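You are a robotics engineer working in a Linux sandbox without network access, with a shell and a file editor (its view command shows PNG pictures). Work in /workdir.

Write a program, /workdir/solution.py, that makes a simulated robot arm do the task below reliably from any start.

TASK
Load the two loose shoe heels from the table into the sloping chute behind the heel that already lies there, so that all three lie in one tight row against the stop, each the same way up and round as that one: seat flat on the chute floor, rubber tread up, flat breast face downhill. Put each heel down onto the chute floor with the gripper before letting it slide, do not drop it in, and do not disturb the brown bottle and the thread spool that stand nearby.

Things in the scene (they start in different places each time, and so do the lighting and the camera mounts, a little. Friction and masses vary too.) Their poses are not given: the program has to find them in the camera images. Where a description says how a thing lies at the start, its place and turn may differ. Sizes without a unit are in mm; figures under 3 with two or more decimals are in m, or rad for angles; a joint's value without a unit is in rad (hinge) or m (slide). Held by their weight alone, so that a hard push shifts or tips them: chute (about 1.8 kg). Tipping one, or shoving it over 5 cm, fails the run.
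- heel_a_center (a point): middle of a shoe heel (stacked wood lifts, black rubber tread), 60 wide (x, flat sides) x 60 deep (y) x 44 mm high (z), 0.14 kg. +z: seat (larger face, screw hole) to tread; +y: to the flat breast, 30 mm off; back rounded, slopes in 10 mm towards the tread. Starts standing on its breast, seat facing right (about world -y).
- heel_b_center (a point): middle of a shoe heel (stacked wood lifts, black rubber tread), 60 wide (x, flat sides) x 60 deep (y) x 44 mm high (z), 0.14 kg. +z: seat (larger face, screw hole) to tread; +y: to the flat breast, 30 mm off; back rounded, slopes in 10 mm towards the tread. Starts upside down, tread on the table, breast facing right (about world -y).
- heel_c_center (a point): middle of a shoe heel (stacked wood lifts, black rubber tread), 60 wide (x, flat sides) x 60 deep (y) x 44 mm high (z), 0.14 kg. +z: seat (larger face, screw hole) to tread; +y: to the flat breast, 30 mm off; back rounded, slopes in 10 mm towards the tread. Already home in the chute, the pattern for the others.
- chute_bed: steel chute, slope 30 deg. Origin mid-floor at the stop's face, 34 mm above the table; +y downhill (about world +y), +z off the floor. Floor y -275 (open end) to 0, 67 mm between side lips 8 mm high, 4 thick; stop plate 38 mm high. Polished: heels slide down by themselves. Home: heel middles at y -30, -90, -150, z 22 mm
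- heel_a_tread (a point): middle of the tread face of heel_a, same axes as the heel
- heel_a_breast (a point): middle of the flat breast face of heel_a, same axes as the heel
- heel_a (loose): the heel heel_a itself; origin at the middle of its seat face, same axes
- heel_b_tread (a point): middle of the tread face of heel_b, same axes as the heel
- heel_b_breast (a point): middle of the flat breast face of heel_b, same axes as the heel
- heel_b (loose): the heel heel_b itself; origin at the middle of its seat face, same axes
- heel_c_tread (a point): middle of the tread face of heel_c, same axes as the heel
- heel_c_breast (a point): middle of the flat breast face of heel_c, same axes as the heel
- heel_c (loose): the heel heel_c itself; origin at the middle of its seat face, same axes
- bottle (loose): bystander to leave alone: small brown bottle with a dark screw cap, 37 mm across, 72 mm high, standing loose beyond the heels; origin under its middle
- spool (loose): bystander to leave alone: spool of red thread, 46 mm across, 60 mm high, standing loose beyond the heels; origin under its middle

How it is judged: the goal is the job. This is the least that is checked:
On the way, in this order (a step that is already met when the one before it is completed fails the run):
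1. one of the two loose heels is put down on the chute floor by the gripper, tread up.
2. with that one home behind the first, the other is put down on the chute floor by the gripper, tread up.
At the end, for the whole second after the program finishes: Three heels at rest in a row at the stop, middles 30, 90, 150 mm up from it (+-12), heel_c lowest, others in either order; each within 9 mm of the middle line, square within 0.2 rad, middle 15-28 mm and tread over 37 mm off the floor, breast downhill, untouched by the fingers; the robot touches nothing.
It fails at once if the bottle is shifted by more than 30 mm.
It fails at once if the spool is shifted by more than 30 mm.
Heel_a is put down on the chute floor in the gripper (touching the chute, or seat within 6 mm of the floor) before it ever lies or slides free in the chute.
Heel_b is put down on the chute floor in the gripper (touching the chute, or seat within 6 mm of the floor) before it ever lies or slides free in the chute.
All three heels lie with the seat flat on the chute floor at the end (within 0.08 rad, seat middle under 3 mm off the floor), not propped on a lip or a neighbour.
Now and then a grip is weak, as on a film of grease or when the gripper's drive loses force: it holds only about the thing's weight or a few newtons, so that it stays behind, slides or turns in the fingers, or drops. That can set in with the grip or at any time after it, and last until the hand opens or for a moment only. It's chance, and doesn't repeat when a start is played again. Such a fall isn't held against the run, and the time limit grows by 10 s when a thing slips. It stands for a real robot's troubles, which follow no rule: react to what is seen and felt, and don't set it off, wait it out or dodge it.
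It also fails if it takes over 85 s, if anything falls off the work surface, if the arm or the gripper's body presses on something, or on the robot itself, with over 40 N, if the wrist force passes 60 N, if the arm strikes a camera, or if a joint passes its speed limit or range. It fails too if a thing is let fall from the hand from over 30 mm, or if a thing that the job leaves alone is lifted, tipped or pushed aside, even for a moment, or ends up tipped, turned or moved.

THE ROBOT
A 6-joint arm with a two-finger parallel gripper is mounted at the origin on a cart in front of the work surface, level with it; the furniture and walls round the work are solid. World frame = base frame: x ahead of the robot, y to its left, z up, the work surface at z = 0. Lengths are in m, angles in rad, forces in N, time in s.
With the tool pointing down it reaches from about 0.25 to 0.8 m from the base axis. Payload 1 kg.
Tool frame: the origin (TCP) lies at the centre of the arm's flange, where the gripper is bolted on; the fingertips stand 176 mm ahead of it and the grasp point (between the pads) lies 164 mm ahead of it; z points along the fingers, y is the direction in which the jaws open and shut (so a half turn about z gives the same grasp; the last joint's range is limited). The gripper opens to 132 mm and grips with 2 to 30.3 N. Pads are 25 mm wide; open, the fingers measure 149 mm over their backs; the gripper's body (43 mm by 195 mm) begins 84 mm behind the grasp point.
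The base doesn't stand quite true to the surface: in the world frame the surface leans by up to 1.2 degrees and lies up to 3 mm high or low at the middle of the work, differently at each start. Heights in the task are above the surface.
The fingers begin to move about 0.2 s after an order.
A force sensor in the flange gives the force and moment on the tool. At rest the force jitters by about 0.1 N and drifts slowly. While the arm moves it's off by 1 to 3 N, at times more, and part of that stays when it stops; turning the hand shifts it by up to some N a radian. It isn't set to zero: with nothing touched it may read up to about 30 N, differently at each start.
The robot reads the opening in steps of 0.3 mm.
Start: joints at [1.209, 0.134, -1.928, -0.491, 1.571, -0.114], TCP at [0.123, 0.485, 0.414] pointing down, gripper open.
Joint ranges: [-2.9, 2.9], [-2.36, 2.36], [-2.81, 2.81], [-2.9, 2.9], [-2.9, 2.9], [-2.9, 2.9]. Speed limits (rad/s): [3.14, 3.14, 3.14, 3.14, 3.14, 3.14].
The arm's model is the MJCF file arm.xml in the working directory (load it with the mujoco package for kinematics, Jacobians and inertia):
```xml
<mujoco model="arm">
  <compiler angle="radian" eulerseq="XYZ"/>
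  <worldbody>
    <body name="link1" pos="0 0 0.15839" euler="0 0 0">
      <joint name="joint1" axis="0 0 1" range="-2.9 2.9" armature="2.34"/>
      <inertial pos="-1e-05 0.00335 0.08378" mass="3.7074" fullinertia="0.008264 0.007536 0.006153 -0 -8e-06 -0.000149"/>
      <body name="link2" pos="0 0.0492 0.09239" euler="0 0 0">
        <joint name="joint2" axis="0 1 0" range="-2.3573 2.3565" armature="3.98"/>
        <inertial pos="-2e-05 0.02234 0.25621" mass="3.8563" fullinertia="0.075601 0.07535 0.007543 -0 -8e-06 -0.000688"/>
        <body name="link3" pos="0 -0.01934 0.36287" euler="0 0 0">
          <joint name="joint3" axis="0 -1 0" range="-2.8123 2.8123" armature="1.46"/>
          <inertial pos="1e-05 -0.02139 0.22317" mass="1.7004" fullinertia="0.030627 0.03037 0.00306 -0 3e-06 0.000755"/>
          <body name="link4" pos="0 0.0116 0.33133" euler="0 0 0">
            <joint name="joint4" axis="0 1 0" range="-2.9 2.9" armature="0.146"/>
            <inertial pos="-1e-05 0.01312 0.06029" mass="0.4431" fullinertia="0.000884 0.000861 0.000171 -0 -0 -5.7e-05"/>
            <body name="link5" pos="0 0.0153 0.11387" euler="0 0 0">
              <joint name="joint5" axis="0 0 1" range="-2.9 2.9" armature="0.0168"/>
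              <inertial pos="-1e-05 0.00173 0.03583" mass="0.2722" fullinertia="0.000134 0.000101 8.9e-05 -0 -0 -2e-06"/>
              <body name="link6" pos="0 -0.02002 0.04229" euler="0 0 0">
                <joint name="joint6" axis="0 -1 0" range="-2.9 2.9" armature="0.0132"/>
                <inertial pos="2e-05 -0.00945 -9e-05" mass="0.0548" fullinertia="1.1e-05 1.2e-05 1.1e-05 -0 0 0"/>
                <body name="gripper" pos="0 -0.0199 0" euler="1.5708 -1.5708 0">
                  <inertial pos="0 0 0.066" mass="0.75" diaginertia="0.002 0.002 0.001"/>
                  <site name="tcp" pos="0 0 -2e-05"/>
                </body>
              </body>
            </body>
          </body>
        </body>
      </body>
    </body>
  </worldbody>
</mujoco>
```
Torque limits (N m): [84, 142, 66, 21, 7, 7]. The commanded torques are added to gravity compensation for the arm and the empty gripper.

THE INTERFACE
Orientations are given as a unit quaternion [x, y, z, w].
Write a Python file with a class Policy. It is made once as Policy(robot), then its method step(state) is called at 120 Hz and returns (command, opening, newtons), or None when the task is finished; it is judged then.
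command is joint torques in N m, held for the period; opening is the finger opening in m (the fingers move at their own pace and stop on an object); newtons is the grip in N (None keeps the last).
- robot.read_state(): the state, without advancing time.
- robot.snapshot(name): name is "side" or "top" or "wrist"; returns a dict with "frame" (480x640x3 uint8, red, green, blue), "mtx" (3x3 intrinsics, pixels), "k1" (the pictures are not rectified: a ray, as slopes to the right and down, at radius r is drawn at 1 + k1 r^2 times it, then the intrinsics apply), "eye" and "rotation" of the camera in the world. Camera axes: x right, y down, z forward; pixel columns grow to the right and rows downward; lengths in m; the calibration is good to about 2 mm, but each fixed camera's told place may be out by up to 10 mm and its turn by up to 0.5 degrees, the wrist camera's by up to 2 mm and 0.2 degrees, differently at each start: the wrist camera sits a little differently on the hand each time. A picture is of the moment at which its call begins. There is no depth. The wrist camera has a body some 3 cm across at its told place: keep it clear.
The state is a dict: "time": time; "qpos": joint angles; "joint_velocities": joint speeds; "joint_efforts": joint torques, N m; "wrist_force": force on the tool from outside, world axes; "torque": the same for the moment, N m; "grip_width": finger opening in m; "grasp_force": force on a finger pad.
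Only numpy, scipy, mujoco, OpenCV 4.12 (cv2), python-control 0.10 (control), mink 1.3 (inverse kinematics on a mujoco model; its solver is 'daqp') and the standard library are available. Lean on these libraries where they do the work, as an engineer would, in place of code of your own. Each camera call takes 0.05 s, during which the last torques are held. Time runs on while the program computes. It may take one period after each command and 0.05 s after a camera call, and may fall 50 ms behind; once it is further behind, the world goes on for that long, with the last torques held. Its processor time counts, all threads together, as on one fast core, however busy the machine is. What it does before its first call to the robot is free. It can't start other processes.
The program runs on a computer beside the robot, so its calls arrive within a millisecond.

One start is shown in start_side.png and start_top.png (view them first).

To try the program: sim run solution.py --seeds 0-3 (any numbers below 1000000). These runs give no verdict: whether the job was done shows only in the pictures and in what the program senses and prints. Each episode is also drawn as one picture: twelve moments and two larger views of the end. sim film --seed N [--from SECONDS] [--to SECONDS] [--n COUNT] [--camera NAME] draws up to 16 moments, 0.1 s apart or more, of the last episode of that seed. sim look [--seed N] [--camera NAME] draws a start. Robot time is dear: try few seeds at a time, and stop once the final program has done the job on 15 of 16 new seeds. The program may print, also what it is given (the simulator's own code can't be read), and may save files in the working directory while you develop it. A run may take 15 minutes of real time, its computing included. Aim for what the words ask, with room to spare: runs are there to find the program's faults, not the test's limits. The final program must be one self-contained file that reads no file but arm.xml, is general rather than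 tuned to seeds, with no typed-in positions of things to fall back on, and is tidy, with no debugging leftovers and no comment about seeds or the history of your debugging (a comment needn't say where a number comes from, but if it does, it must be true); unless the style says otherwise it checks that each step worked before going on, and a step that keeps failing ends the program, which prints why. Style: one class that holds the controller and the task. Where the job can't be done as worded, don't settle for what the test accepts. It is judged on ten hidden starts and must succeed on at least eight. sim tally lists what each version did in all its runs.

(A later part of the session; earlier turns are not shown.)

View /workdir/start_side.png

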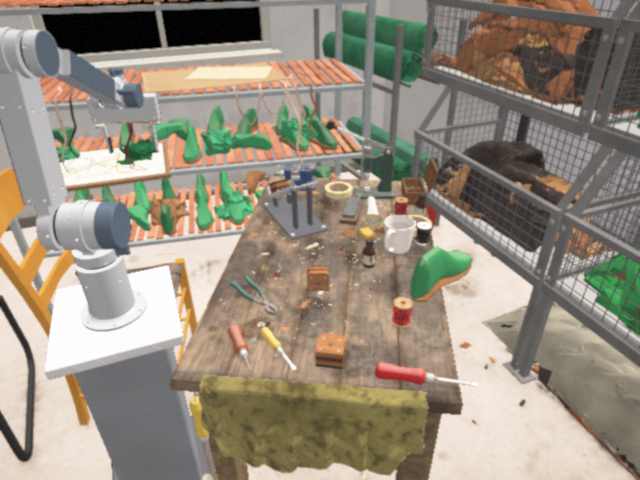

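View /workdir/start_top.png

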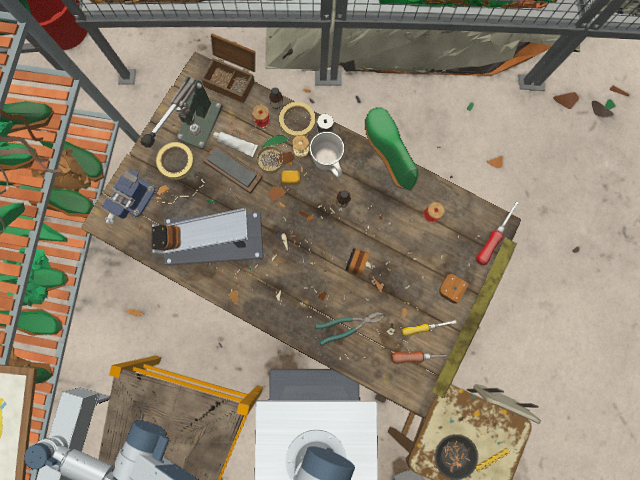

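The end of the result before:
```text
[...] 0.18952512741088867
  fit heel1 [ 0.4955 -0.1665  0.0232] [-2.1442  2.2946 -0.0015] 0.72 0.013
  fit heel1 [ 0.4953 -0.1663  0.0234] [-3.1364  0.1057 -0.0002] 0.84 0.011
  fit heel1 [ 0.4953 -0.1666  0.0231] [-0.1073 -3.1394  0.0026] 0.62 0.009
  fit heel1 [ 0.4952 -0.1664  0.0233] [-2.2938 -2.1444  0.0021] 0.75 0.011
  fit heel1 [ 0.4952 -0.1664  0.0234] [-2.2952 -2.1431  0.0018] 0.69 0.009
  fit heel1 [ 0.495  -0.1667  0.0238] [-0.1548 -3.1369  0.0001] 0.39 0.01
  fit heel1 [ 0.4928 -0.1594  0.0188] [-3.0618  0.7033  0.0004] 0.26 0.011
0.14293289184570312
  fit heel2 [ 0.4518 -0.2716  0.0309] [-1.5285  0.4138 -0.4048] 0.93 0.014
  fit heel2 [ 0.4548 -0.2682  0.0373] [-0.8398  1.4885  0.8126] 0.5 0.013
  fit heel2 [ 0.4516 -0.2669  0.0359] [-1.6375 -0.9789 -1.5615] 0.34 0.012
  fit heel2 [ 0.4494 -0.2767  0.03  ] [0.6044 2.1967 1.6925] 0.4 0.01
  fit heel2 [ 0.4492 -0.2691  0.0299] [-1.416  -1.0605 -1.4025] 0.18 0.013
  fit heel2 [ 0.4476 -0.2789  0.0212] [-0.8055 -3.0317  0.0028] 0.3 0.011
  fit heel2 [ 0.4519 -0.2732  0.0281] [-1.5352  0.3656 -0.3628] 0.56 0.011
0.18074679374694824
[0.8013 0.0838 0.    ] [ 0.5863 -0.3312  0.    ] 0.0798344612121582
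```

View /workdir/pics/z1.png

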